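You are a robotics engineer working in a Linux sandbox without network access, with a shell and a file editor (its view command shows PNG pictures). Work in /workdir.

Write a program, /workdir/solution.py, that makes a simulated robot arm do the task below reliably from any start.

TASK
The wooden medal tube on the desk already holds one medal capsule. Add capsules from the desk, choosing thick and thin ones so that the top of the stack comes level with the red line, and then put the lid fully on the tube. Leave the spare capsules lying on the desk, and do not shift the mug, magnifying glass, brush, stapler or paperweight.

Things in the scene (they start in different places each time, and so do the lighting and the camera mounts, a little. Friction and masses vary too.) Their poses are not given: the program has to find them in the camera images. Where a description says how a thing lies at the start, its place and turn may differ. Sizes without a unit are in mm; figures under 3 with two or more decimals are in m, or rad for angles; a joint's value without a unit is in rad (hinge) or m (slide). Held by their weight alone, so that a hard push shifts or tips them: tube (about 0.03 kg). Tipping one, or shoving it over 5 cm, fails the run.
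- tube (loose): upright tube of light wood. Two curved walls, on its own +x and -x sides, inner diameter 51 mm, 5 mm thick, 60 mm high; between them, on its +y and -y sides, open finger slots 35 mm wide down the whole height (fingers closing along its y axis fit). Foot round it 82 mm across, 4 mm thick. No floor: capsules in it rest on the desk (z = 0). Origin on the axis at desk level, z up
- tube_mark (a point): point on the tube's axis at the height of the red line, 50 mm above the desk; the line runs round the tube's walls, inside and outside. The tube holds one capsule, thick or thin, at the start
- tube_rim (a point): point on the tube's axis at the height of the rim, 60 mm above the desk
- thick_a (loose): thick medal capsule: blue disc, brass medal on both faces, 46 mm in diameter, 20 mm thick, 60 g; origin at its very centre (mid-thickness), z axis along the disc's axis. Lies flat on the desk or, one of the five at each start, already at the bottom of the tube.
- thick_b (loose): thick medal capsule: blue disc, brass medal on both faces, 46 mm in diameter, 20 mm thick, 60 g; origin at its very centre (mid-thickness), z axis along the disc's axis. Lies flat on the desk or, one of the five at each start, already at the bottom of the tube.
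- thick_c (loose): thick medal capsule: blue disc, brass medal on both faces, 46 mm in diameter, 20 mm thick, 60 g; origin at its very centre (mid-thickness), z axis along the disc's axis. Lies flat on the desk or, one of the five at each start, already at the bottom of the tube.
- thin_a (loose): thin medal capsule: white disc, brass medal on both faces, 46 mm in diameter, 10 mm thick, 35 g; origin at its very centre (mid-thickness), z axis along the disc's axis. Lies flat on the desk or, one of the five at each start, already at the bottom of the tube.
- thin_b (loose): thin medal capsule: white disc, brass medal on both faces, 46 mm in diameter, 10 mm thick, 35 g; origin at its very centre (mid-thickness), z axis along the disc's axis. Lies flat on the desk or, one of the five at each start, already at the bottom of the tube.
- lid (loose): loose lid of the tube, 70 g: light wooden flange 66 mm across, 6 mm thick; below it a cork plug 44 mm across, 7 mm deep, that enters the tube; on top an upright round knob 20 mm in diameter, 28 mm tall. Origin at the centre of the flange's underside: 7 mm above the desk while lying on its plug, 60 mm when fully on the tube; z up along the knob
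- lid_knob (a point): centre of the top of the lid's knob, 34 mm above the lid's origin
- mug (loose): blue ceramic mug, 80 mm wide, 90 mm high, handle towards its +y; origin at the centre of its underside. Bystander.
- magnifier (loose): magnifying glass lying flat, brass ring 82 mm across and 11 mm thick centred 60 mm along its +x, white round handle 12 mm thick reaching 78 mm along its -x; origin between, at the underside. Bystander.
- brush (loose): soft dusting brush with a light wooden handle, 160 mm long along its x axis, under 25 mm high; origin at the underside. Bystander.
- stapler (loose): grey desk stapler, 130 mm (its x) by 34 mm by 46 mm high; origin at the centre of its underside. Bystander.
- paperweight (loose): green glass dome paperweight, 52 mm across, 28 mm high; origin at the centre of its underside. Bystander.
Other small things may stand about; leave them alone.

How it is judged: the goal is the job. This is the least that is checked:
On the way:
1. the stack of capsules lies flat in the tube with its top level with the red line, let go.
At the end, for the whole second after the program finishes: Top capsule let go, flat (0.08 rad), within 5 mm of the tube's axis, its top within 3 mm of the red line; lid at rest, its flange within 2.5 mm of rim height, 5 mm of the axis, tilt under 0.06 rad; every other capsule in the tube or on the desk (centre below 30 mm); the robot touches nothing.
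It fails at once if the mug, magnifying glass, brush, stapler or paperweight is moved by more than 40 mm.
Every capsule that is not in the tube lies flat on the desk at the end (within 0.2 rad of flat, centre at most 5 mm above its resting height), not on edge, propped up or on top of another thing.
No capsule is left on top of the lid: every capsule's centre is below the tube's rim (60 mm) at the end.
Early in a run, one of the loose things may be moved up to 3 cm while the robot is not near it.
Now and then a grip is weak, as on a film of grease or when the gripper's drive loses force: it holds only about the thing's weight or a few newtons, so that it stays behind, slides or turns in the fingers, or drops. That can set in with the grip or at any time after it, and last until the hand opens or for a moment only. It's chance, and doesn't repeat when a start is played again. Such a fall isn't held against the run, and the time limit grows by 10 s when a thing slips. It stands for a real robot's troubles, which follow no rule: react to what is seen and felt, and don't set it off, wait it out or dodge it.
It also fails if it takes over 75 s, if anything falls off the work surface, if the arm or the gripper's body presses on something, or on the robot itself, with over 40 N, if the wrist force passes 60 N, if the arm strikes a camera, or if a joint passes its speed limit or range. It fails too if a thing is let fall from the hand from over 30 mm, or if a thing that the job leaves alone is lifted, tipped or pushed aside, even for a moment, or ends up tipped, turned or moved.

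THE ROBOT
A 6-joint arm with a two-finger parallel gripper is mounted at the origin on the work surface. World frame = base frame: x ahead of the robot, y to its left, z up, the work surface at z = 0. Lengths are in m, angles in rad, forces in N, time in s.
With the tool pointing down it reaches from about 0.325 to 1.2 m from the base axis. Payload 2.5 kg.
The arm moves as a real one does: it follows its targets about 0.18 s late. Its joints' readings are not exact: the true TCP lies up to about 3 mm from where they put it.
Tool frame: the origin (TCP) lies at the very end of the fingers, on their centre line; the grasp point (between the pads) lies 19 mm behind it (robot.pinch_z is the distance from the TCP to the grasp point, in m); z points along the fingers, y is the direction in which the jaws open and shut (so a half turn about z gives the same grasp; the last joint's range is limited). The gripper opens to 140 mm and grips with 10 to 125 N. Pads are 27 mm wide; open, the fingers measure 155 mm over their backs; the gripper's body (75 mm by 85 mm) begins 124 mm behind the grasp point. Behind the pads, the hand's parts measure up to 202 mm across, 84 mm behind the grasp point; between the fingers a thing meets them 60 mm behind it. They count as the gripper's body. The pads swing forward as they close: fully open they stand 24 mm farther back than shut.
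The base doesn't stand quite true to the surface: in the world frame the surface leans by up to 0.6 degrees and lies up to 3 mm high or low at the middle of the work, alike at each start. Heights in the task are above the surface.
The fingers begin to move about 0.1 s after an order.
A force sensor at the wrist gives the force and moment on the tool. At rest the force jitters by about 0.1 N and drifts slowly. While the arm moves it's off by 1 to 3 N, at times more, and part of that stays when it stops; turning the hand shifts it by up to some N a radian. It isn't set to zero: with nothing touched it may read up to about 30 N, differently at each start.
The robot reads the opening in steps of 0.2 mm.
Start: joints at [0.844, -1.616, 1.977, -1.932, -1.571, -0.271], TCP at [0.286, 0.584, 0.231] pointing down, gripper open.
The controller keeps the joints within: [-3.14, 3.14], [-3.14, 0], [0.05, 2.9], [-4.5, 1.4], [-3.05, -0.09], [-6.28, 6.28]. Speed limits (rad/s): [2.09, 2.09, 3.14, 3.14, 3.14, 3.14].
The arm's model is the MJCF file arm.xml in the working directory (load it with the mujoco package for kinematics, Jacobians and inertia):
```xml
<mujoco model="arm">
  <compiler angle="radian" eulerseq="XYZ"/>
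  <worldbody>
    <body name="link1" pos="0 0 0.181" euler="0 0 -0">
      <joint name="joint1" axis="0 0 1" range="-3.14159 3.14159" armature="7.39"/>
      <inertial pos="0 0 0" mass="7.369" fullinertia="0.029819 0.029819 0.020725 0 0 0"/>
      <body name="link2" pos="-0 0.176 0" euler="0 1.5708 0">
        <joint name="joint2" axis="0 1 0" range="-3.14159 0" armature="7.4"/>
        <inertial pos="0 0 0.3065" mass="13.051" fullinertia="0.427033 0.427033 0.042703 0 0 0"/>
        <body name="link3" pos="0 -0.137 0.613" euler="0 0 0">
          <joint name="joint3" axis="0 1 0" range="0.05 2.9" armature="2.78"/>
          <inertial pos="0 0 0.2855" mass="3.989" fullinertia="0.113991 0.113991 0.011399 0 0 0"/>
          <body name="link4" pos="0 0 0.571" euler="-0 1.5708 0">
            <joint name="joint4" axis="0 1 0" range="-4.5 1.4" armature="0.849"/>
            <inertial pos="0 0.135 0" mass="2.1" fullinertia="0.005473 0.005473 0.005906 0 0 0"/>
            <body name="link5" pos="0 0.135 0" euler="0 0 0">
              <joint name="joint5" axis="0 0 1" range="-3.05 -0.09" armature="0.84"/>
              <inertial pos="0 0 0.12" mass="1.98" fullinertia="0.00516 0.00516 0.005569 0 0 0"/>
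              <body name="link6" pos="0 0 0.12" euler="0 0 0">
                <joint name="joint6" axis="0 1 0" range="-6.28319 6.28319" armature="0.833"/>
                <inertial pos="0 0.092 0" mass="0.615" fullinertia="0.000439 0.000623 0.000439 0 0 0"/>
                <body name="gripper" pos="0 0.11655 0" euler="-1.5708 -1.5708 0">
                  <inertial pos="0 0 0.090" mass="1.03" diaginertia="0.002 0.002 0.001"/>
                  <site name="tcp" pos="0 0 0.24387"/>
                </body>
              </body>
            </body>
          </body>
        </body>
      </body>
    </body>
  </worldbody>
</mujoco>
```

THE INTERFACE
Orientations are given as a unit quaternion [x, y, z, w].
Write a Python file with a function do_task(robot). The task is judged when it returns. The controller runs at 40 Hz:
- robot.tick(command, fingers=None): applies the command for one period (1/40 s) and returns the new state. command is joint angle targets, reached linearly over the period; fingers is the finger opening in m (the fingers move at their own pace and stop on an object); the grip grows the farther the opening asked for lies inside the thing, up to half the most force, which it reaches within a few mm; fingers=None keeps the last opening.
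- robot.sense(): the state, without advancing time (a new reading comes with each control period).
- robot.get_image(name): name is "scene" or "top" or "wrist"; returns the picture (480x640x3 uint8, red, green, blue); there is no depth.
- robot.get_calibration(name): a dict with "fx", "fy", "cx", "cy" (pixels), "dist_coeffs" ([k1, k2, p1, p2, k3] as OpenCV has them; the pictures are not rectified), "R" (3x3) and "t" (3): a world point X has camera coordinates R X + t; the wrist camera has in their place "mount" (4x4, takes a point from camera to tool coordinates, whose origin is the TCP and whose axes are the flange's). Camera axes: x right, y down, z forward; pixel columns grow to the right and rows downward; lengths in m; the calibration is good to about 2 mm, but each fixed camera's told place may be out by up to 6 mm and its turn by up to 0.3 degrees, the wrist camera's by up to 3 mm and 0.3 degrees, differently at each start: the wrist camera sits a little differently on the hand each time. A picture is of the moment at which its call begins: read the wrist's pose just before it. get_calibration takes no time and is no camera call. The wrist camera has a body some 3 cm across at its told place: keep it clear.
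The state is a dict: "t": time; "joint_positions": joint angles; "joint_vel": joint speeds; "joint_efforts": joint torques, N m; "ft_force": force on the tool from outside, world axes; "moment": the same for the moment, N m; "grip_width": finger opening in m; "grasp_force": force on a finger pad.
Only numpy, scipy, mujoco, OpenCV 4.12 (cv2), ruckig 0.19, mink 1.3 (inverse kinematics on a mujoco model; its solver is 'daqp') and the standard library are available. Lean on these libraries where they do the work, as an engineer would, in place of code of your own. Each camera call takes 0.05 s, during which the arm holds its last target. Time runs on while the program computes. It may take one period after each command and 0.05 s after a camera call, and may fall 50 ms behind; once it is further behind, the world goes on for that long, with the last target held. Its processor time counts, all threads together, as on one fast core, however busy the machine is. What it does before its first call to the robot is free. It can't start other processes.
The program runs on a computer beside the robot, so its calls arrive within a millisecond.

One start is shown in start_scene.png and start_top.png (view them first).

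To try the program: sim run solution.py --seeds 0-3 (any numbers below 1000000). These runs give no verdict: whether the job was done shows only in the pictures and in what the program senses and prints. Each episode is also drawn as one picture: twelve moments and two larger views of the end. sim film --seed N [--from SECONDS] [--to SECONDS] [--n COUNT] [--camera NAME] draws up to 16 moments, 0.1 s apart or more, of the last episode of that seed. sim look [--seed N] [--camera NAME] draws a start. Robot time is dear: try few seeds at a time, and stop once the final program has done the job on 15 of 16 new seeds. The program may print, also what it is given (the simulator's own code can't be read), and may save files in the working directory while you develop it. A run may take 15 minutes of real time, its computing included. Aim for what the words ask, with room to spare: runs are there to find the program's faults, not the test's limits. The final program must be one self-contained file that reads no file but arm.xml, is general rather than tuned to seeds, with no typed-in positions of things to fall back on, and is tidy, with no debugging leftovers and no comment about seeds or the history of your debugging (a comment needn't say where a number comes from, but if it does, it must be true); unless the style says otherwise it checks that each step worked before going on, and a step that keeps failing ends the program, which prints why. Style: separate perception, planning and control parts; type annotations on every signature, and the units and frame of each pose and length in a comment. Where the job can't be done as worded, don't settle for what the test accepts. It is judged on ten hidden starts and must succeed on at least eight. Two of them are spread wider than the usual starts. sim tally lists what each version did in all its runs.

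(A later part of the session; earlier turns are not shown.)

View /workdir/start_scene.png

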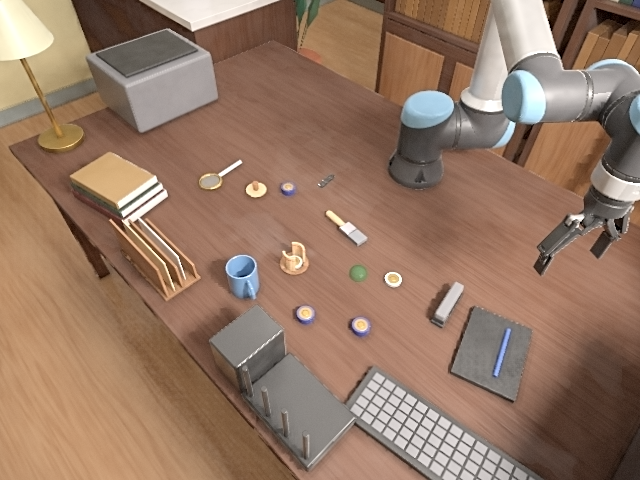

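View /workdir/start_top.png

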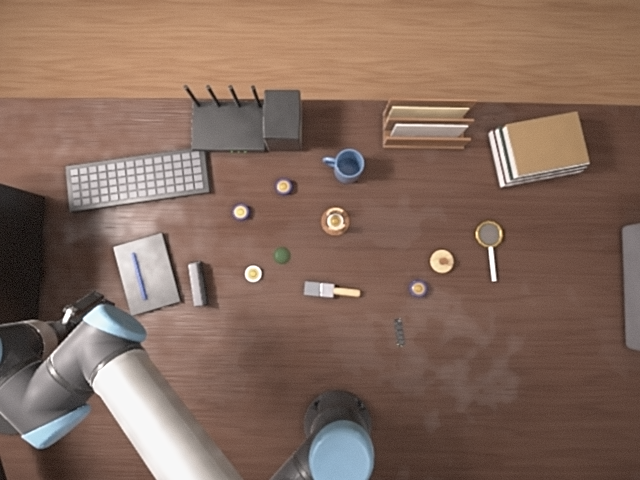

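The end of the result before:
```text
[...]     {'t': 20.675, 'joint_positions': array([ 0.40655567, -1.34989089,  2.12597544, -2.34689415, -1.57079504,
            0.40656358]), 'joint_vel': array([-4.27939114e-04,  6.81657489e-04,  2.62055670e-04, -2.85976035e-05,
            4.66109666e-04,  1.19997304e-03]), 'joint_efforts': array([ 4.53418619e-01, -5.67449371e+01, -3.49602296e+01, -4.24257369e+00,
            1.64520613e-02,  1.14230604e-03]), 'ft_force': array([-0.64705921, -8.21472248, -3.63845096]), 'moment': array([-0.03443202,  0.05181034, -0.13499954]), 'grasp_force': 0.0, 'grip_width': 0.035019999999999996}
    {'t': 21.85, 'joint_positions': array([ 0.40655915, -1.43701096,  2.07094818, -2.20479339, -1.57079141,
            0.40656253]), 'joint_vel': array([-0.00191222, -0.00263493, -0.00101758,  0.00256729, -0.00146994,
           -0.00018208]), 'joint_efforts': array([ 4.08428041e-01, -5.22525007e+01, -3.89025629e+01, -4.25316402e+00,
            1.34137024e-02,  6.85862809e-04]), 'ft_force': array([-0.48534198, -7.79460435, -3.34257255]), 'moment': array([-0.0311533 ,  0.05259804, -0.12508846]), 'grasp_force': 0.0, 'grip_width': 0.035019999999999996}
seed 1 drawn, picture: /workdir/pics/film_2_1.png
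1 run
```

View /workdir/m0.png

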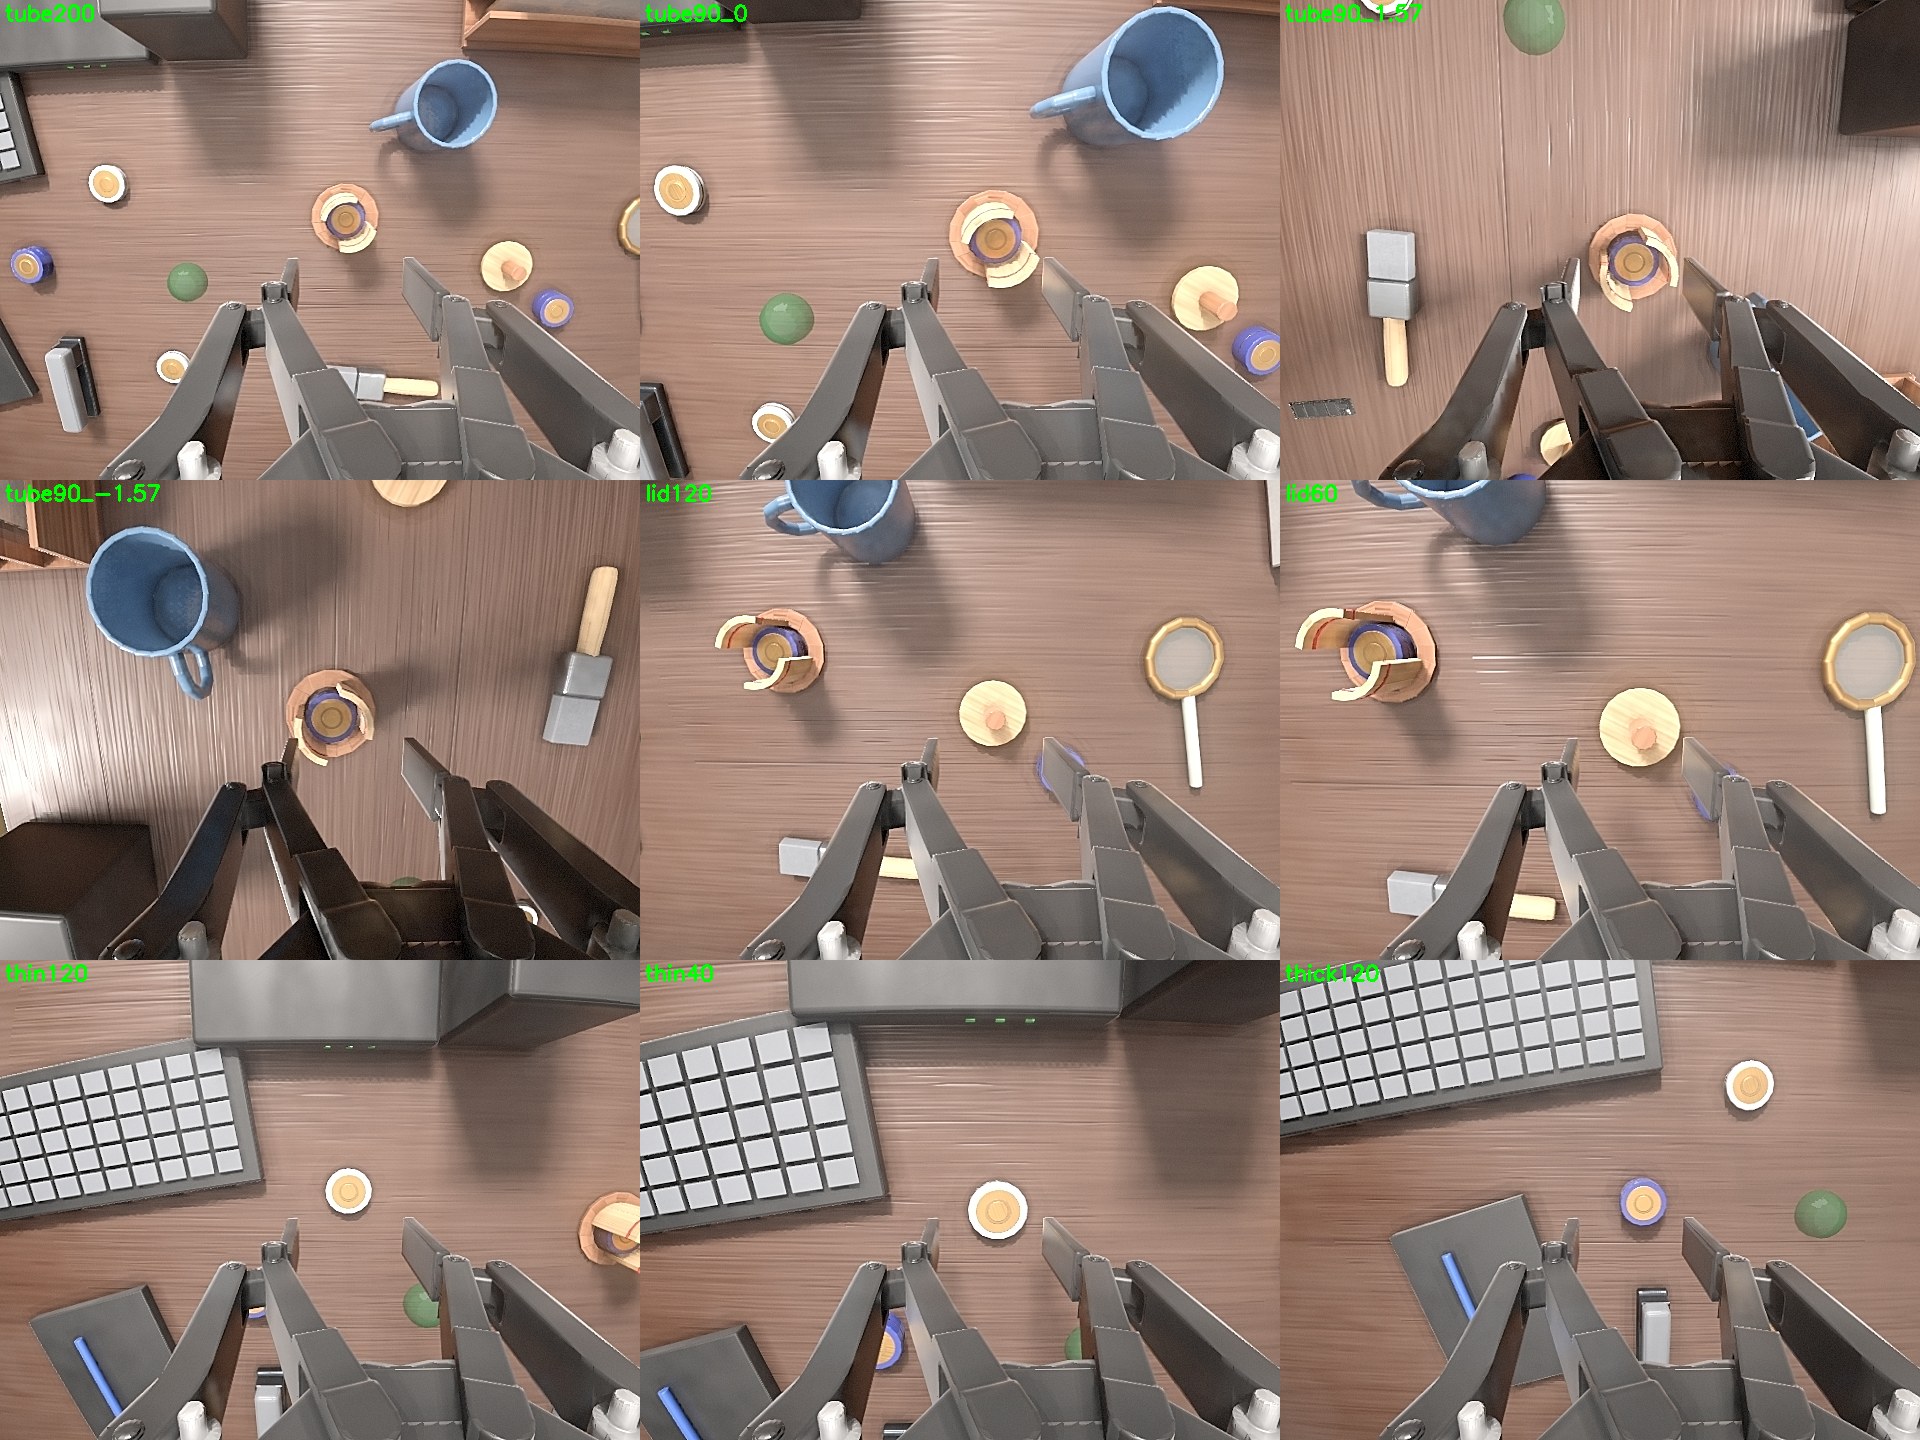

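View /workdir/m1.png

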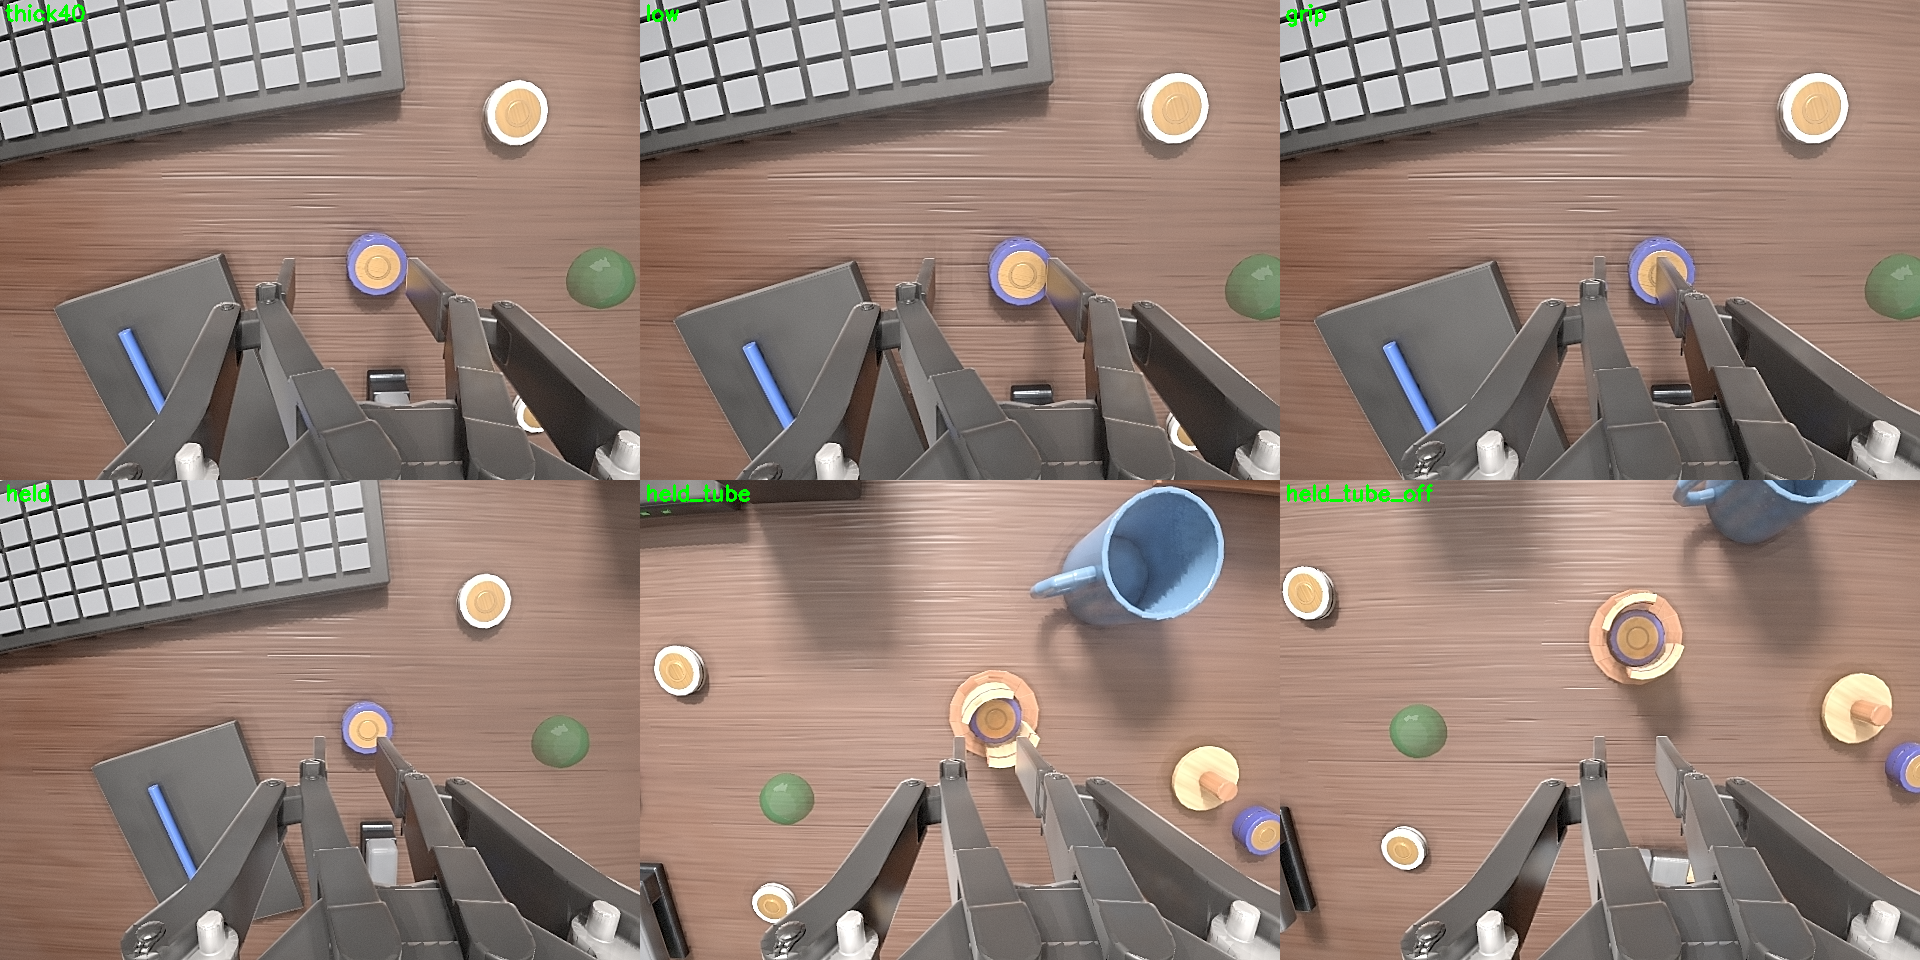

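```bash
cd /workdir; cat > dev/z.py <<'E'
import pickle,cv2,numpy as np
np.set_printoptions(precision=4,suppress=True,linewidth=200)
d=pickle.load(open('dev/p1.pkl','rb')); S={s['tag']:s for s in d['shots']}
def crop(t,u,v,r=60): return cv2.resize(S[t]['img'][v-r:v+r,u-r:u+r,::-1],(480,480),interpolation=cv2.INTER_CUBIC)
cv2.imwrite('m.png',np.vstack([np.hstack([crop('tube90_0',355,240),crop('held_tube_off',357,157),crop('lid60',360,248)]),np.hstack([crop('thin40',357,250),crop('thick40',377,265),crop('lid60',60,170)]),np.hstack([crop('top',330,213),crop('top',420,235),crop('top',230,240)])]))
L=d['log']; k=(L[:,0]>18.2)&(L[:,0]<20.8)
print(L[k][:,[0,3,7,8,9,10,11,12]][::2])
print(L[::12][:,[0,1,2,3,4,5,6,7,8,9,10,11]])
E
python dev/z.py
```

View /workdir/m.png

```text
[[18.225   0.0227  0.0366 -0.8849 -8.1885 -2.2586  0.075   0.    ]
 [18.275   0.0172  0.0333 -0.2016 -7.5664 -2.6815  0.075   0.    ]
 [18.325   0.0135  0.0291 -0.4374 -7.8062 -3.1174  0.075   0.    ]
 [18.375   0.0122  0.0247 -0.467  -8.0057 -3.5421  0.075   0.    ]
 [18.425   0.012   0.0208 -0.8015 -7.7799 -4.0292  0.075   0.    ]
 [18.475   0.012   0.0178 -0.8756 -8.0242 -3.8926  0.075   0.    ]
 [18.525   0.012   0.0157 -0.9401 -7.729  -3.7106  0.075   0.    ]
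 [18.575   0.012   0.0143 -0.7504 -7.9262 -4.0353  0.075   0.    ]
 [18.625   0.012   0.0135 -0.649  -8.0286 -3.8803  0.075   0.    ]
 [18.675   0.012   0.0129 -1.316  -9.0028  1.3391  0.075   2.8136]
 [18.725   0.012   0.0128 -2.0853 -8.9639  5.1304  0.075   4.3243]
 [18.775   0.012   0.0128 -2.36   -8.7639  6.3818  0.075   5.0036]
 [18.825   0.012   0.0128 -2.3513 -8.8665  7.3463  0.075   5.4602]
 [18.875   0.012   0.0128 -2.5668 -8.9461  7.9067  0.075   5.7363]
 [18.925   0.012   0.0128 -2.5362 -8.9419  8.2931  0.075   5.9085]
 [18.975   0.0115  0.0128 -2.6765 -9.0484  8.8809  0.075   6.2006]
 [19.025   0.011   0.0127 -3.1226 -9.2374 11.4168  0.075   7.449 ]
 [19.075   0.0108  0.0127 -3.9536 -9.7711 15.6047  0.075   9.6329]
 [19.125   0.0115  0.0126 -4.2733 -9.8333 18.2439  0.075  10.9936]
 [19.175   0.0136  0.0127 -3.158  -9.1562 15.5883  0.075   9.5773]
 [19.225   0.0162  0.0129  1.1079 -7.298   1.703   0.075   2.5904]
 [19.275   0.0182  0.0132 -0.2952 -8.3175 -4.3369  0.075   0.    ]
 [19.325   0.0187  0.0142 -0.4687 -8.3565 -3.8956  0.075   0.    ]
 [19.375   0.0187  0.0155 -0.2069 -8.1405 -3.5432  0.075   0.    ]
 [19.425   0.0187  0.0165 -0.1729 -8.0905 -3.4326  0.075   0.    ]
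 [19.475   0.0187  0.0173 -0.4553 -8.2363 -3.5345  0.075   0.    ]
 [19.525   0.0187  0.0178 -0.4632 -8.3577 -3.6478  0.075   0.    ]
 [19.575   0.0187  0.0182 -0.417  -8.1276 -3.6433  0.075   0.    ]
 [19.625   0.0187  0.0184 -0.6011 -8.2062 -3.563   0.075   0.    ]
 [19.725   0.0187  0.0186 -0.7282 -8.0786 -3.6318  0.075   0.    ]
 [19.775   0.0187  0.0186 -0.647  -8.2545 -3.7075  0.075   0.    ]
 [19.825   0.0187  0.0186 -0.6459 -8.1934 -3.8135  0.0651  0.    ]
 [19.875   0.0187  0.0187 -0.5908 -8.1614 -3.8334  0.0527  0.    ]
 [19.925   0.0187  0.0187 -0.6588 -8.2014 -3.9097  0.0402  0.    ]
 [19.975   0.0187  0.0187 -0.6961 -8.232  -3.7053  0.0352  0.    ]
 [20.025   0.0187  0.0187 -0.721  -8.1798 -3.7144  0.035   0.    ]
 [20.075   0.0187  0.0187 -0.7278 -8.2751 -3.6877  0.035   0.    ]
 [20.125   0.0187  0.0187 -0.7329 -8.2052 -3.6681  0.035   0.    ]
 [20.175   0.0187  0.0187 -0.758  -8.155  -3.6497  0.035   0.    ]
 [20.225   0.0187  0.0187 -0.6619 -8.1566 -3.6014  0.035   0.    ]
 [20.275   0.0187  0.0187 -0.6844 -8.123  -3.6636  0.035   0.    ]
 [20.325   0.0187  0.0187 -0.7056 -8.1668 -3.652   0.035   0.    ]
 [20.375   0.0187  0.0187 -0.7204 -8.2883 -3.6337  0.035   0.    ]
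 [20.425   0.0187  0.0187 -0.5957 -8.1949 -3.7387  0.035   0.    ]
 [20.475   0.0187  0.0187 -0.703  -8.133  -3.7354  0.035   0.    ]
 [20.525   0.0187  0.0187 -0.6407 -8.192  -3.6854  0.035   0.    ]
 [20.575   0.0187  0.0187 -0.715  -8.2077 -3.7418  0.035   0.    ]
 [20.625   0.0187  0.0187 -0.6914 -8.2584 -3.7687  0.035   0.    ]
 [20.675   0.0187  0.0187 -0.6471 -8.2147 -3.6385  0.035   0.    ]
 [20.775   0.0189  0.0187 -0.7045 -8.2182 -3.6725  0.035   0.    ]]
[[ 0.125   0.2861  0.5836  0.2312  1.115   0.2861  0.5837  0.2312  1.1868 -7.7638 -3.5492  0.1401]
 [ 0.425   0.3125  0.5354  0.2286  1.0208  0.2929  0.5715  0.2305  0.0468 -5.6329 -3.2048  0.0863]
 [ 0.725   0.3909  0.392   0.2207  0.741   0.3482  0.4755  0.2259  0.3542 -7.2372 -5.3666  0.07  ]
 [ 1.025   0.4728  0.242   0.2125  0.4484  0.4287  0.3314  0.2177 -0.1396 -8.1988 -3.4023  0.07  ]
 [ 1.325   0.5543  0.0929  0.2044  0.1575  0.5102  0.1829  0.2094  0.5177 -8.0071 -2.9408  0.07  ]
 [ 1.625   0.5975  0.0139  0.2001  0.0034  0.5781  0.0546  0.2025  0.1114 -9.2219 -4.2553  0.07  ]
 [ 1.925   0.5984  0.0122  0.2     0.      0.5969  0.0155  0.2002 -0.0938 -8.456  -3.2441  0.07  ]
 [ 2.225   0.5984  0.0122  0.2     0.      0.5983  0.0124  0.2    -0.4973 -7.7837 -3.578   0.07  ]
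 [ 2.575   0.5984  0.0122  0.1691  0.      0.5988  0.0121  0.1942 -0.6083 -7.2767 -2.1668  0.07  ]
 [ 2.875   0.5984  0.0122  0.0943  0.      0.5993  0.012   0.1318 -0.6743 -7.2723 -4.4714  0.07  ]
 [ 3.175   0.5984  0.0122  0.09    0.      0.5983  0.0122  0.0935 -0.4713 -7.9122 -4.0651  0.07  ]
 [ 3.475   0.5984  0.0122  0.09    0.      0.5984  0.0122  0.0902 -0.6211 -7.7528 -3.4101  0.07  ]
 [ 3.825   0.5984  0.0122  0.09    0.0975  0.5984  0.0122  0.09   -0.5735 -7.5056 -4.0135  0.07  ]
 [ 4.125   0.5984  0.0122  0.09    0.6167  0.5984  0.0122  0.09   -0.148  -8.3976 -3.4396  0.07  ]
 [ 4.425   0.5984  0.0122  0.09    1.2148  0.5984  0.0122  0.09    0.8166 -8.8178 -2.9142  0.07  ]
 [ 4.725   0.5984  0.0122  0.09    1.559   0.5984  0.0122  0.09    1.8134 -7.3946 -3.2227  0.07  ]
 [ 5.025   0.5984  0.0122  0.09    1.57    0.5984  0.0122  0.09    1.8312 -7.3684 -3.4038  0.07  ]
 [ 5.325   0.5984  0.0122  0.09    1.57    0.5984  0.0122  0.09    1.7991 -6.9343 -3.1219  0.07  ]
 [ 5.675   0.5984  0.0122  0.09    1.4444  0.5984  0.0122  0.09    1.7565 -6.8604 -3.3862  0.07  ]
 [ 5.975   0.5984  0.0122  0.09    0.9033  0.5984  0.0122  0.09    0.2827 -7.87   -3.7326  0.07  ]
 [ 6.275   0.5984  0.0122  0.09    0.3033  0.5984  0.0122  0.09    0.3765 -7.997  -3.3476  0.07  ]
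 [ 6.575   0.5984  0.0122  0.09   -0.2967  0.5984  0.0122  0.09   -0.9971 -7.5157 -3.1965  0.07  ]
 [ 6.875   0.5984  0.0122  0.09   -0.8967  0.5984  0.0122  0.09   -0.7722 -7.3315 -3.3969  0.07  ]
 [ 7.175   0.5984  0.0122  0.09   -1.4403  0.5984  0.0122  0.09   -2.2741 -5.8063 -3.7817  0.07  ]
 [ 7.475   0.5984  0.0122  0.09   -1.57    0.5984  0.0122  0.09   -1.6891 -5.5243 -3.1806  0.07  ]
 [ 7.775   0.5984  0.0122  0.09   -1.57    0.5984  0.0122  0.09   -1.1565 -5.4573 -3.1666  0.07  ]
 [ 8.125   0.5982  0.0113  0.0901 -1.5633  0.5984  0.0122  0.09   -0.9858 -5.4345 -3.2188  0.07  ]
 [ 8.425   0.5863 -0.0304  0.0961 -1.2495  0.5944 -0.0019  0.092  -1.1682 -4.4882 -3.6487  0.07  ]
 [ 8.725   0.5638 -0.1097  0.1075 -0.6533  0.5775 -0.0642  0.101  -1.3869 -6.3808 -4.0499  0.07  ]
 [ 9.025   0.5436 -0.1808  0.1177 -0.1178  0.5558 -0.1415  0.1121 -1.6204 -8.7516 -4.0348  0.07  ]
 [ 9.325   0.5392 -0.1965  0.12   -0.      0.5417 -0.189   0.1189 -1.1994 -8.4647 -3.1648  0.07  ]
 [ 9.625   0.5392 -0.1965  0.12   -0.      0.5394 -0.196   0.1199 -0.549  -7.8814 -3.1352  0.07  ]
 [ 9.975   0.5392 -0.1965  0.1167 -0.      0.5392 -0.1965  0.1199 -0.7623 -7.7124 -3.1885  0.07  ]
 [10.275   0.5392 -0.1965  0.0658 -0.      0.5397 -0.1968  0.0946 -0.2881 -8.8026 -2.7433  0.07  ]
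 [10.575   0.5392 -0.1965  0.06   -0.      0.5391 -0.1964  0.0634 -0.6081 -7.7085 -4.324   0.07  ]
 [10.875   0.5392 -0.1965  0.06   -0.      0.5392 -0.1965  0.0602 -0.353  -7.8764 -3.5686  0.07  ]
 [11.225   0.5392 -0.1965  0.0772 -0.      0.539  -0.1964  0.0624 -0.6383 -7.9269 -4.5961  0.07  ]
 [11.525   0.5392 -0.1965  0.1198 -0.      0.5396 -0.1968  0.1008 -0.3728 -8.5795 -3.02    0.07  ]
 [11.825   0.543  -0.1782  0.12    0.      0.5399 -0.1941  0.1187 -0.9424 -9.093  -3.3284  0.07  ]
 [12.125   0.5684 -0.0548  0.12    0.      0.5542 -0.1307  0.1199 -0.2674 -9.1497 -4.1745  0.07  ]
 [12.425   0.5994  0.0952  0.12    0.      0.5841  0.0062  0.1202 -0.7971 -8.6145 -2.5085  0.07  ]
 [12.725   0.6297  0.2423  0.12    0.      0.6151  0.1546  0.1206 -1.1902 -8.8294 -2.3813  0.07  ]
 [13.025   0.6428  0.3058  0.12    0.      0.638   0.2741  0.1204 -0.8322 -5.5389 -3.0428  0.07  ]
 [13.325   0.6429  0.3063  0.12   -0.      0.6426  0.304   0.12   -0.2369 -7.1953 -3.5628  0.07  ]
 [13.675   0.6429  0.3063  0.12   -0.      0.6429  0.3062  0.12   -0.4082 -7.8505 -3.3241  0.07  ]
 [13.975   0.6429  0.3063  0.0782 -0.      0.6435  0.3064  0.1088 -0.5915 -7.5372 -1.7004  0.07  ]
 [14.275   0.6429  0.3063  0.04   -0.      0.6431  0.3063  0.0555 -0.9066 -7.9818 -4.1038  0.07  ]
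 [14.575   0.6429  0.3063  0.04   -0.      0.6429  0.3063  0.041  -0.7076 -7.537  -3.7945  0.07  ]
 [14.925   0.6429  0.3063  0.0407 -0.      0.6429  0.3063  0.04   -0.5808 -7.6831 -3.5599  0.07  ]
 [15.225   0.6429  0.3063  0.0941 -0.      0.6427  0.3062  0.0587 -0.7765 -7.8729 -5.4689  0.07  ]
 [15.525   0.6429  0.3063  0.12   -0.      0.6436  0.3064  0.1099 -0.9139 -7.4871 -2.4187  0.07  ]
 [15.825   0.6016  0.3522  0.12   -0.      0.6325  0.3183  0.1194  0.7896 -9.4371 -3.9212  0.07  ]
 [16.125   0.5405  0.4199  0.12   -0.      0.5703  0.3885  0.12   -2.1226 -7.1794 -4.2888  0.07  ]
 [16.425   0.5391  0.4215  0.12   -0.      0.5416  0.419   0.12   -0.7525 -7.931  -3.3953  0.07  ]
 [16.725   0.5391  0.4215  0.12   -0.      0.5392  0.4214  0.12   -0.8911 -7.7385 -3.296   0.07  ]
 [17.075   0.5391  0.4215  0.0845 -0.      0.5395  0.4217  0.1118 -0.7438 -7.932  -2.3387  0.075 ]
 [17.375   0.5391  0.4215  0.0401 -0.      0.5392  0.4216  0.0588 -0.7067 -8.4618 -5.4669  0.075 ]
 [17.675   0.5391  0.4215  0.04   -0.      0.539   0.4215  0.0412 -0.7767 -7.7971 -3.7962  0.075 ]
 [18.025   0.5391  0.4215  0.0398 -0.      0.5391  0.4215  0.04   -0.6344 -7.4696 -3.4575  0.075 ]
 [18.325   0.5391  0.4215  0.0135 -0.      0.5393  0.4217  0.0291 -0.4374 -7.8062 -3.1174  0.075 ]
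 [18.625   0.5391  0.4215  0.012  -0.      0.539   0.4215  0.0135 -0.649  -8.0286 -3.8803  0.075 ]
 [18.925   0.5391  0.4215  0.012  -0.      0.5397  0.4217  0.0128 -2.5362 -8.9419  8.2931  0.075 ]
 [19.225   0.5391  0.4215  0.0162 -0.      0.5401  0.4219  0.0129  1.1079 -7.298   1.703   0.075 ]
 [19.525   0.5391  0.4215  0.0187 -0.      0.5391  0.4216  0.0178 -0.4632 -8.3577 -3.6478  0.075 ]
 [19.875   0.5391  0.4215  0.0187 -0.      0.5391  0.4215  0.0187 -0.5908 -8.1614 -3.8334  0.0527]
 [20.175   0.5391  0.4215  0.0187 -0.      0.5391  0.4215  0.0187 -0.758  -8.155  -3.6497  0.035 ]
 [20.475   0.5391  0.4215  0.0187 -0.      0.5391  0.4215  0.0187 -0.703  -8.133  -3.7354  0.035 ]
 [20.825   0.5391  0.4215  0.0204 -0.      0.5391  0.4215  0.0187 -0.6798 -8.2218 -3.781   0.035 ]
 [21.125   0.5391  0.4215  0.075  -0.      0.5389  0.4214  0.0411 -0.6728 -7.5042 -4.1382  0.035 ]
 [21.425   0.5391  0.4215  0.09   -0.      0.5396  0.4218  0.0838 -0.5432 -7.9557 -2.547   0.035 ]
 [21.725   0.5391  0.4215  0.09   -0.      0.5391  0.4216  0.0896 -0.6498 -7.9986 -3.2072  0.035 ]
 [22.075   0.5404  0.4126  0.09   -0.      0.5392  0.4207  0.09   -0.3359 -7.0708 -3.369   0.035 ]
 [22.375   0.556   0.3049  0.09   -0.      0.5468  0.3733  0.0901 -1.0006 -6.5608 -3.4722  0.035 ]
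 [22.675   0.5777  0.1549  0.09   -0.      0.5678  0.2418  0.0903  0.1449 -8.3486 -3.0901  0.035 ]
 [22.975   0.5957  0.0309  0.09   -0.      0.5887  0.0981  0.0901  0.2511 -9.3154 -2.525   0.035 ]
 [23.275   0.5984  0.0122  0.09   -0.      0.5976  0.0222  0.09   -0.6585 -8.8389 -3.222   0.035 ]
 [23.575   0.5984  0.0122  0.09   -0.      0.5984  0.0128  0.09   -0.566  -7.6493 -3.4321  0.035 ]
 [23.925   0.5928  0.0122  0.09   -0.      0.598   0.0122  0.09    0.0603 -7.7231 -3.5839  0.035 ]
 [24.225   0.5349  0.0122  0.09   -0.      0.5668  0.012   0.0903 -0.8965 -7.708  -3.313   0.035 ]
 [24.525   0.5284  0.0122  0.09    0.      0.5324  0.0122  0.0902 -0.5872 -7.7819 -3.9378  0.035 ]
 [24.825   0.5284  0.0122  0.09    0.      0.5287  0.0122  0.09   -0.5021 -7.6868 -3.4504  0.035 ]]
```

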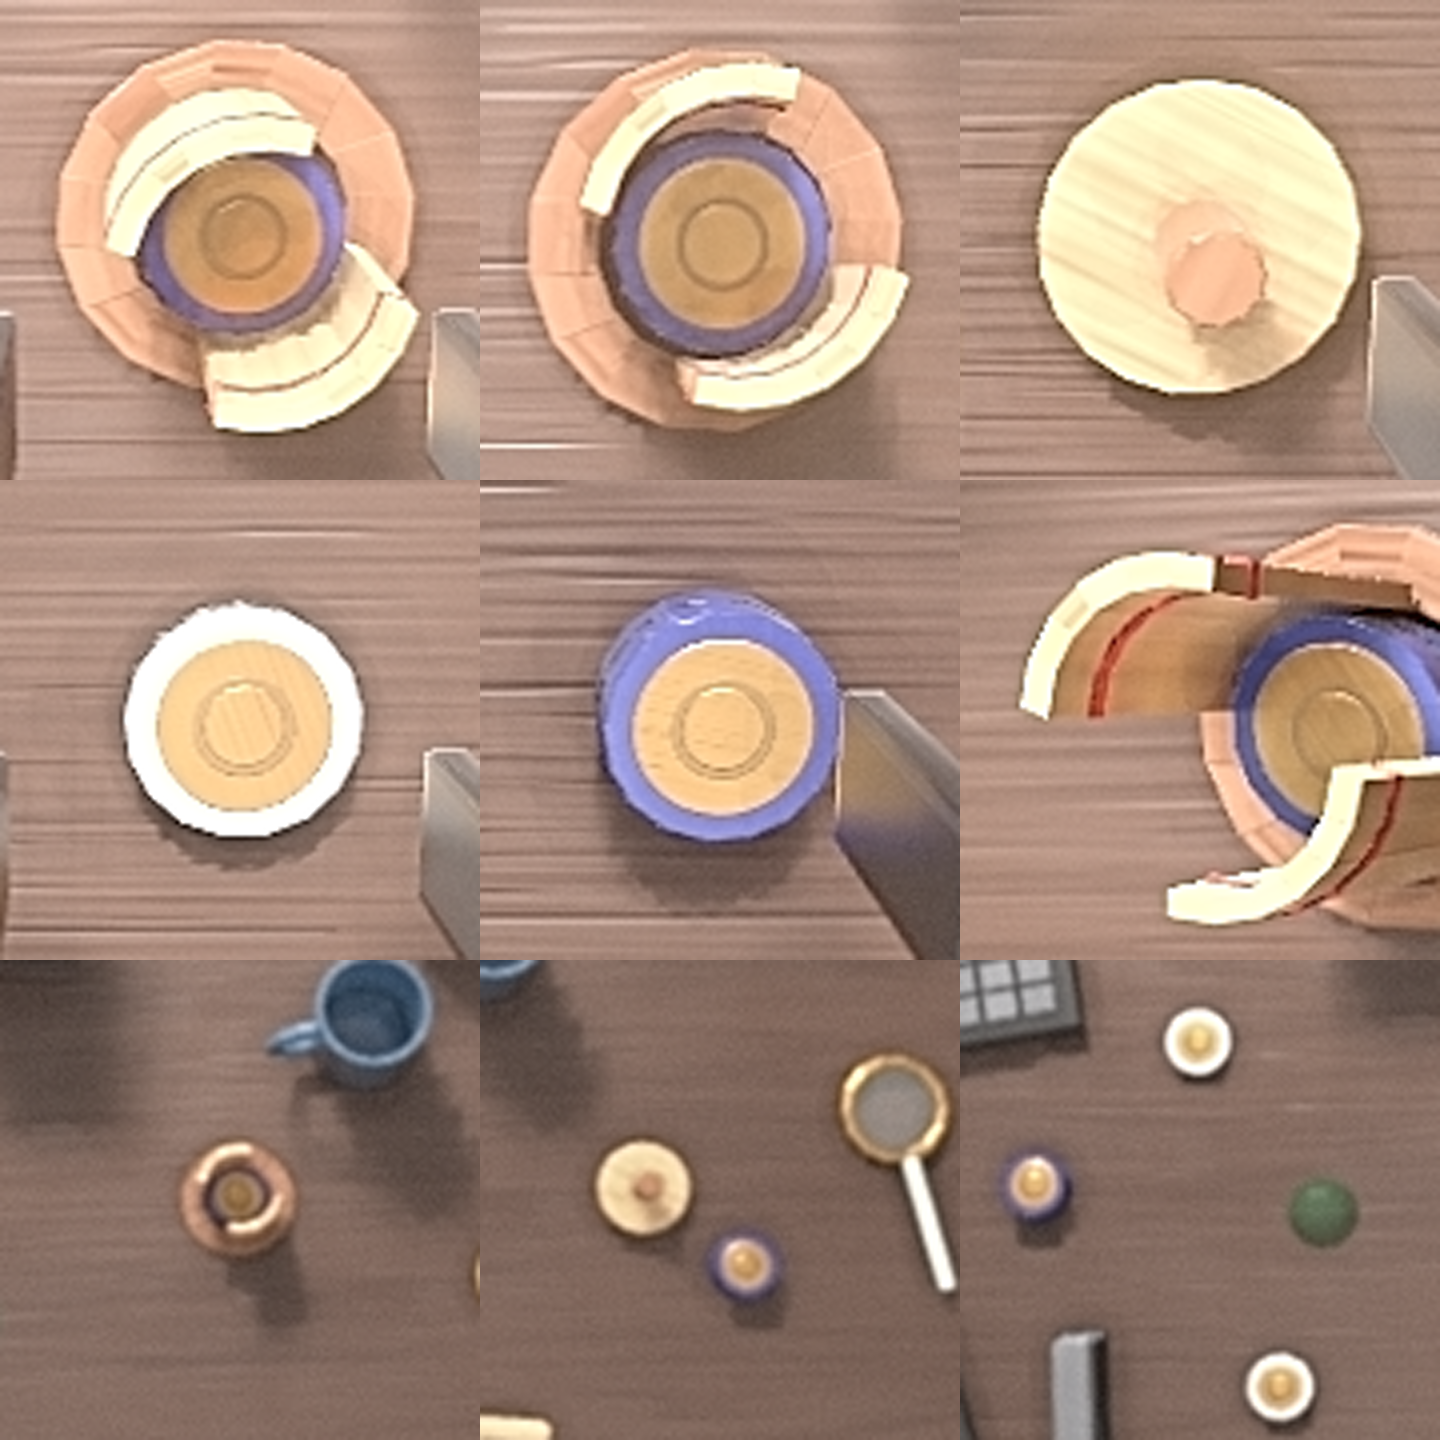

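```bash
cd /workdir; mkdir -p dev/top; time for s in $(seq 1 40); do p=$(sim look --seed $s --camera top | awk '{print $2}'); mv $p dev/top/$s.png; done; python -c "
import cv2,numpy as np
I=[cv2.imread(f'dev/top/{i}.png')[110:370,130:570] for i in range(7,39)]
cv2.imwrite('m.png',np.vstack([np.hstack(I[k:k+4]) for k in range(0,32,4)]))"
```

View /workdir/m.png

```text

real	1m7.945s
user	0m1.123s
sys	0m0.360s
```

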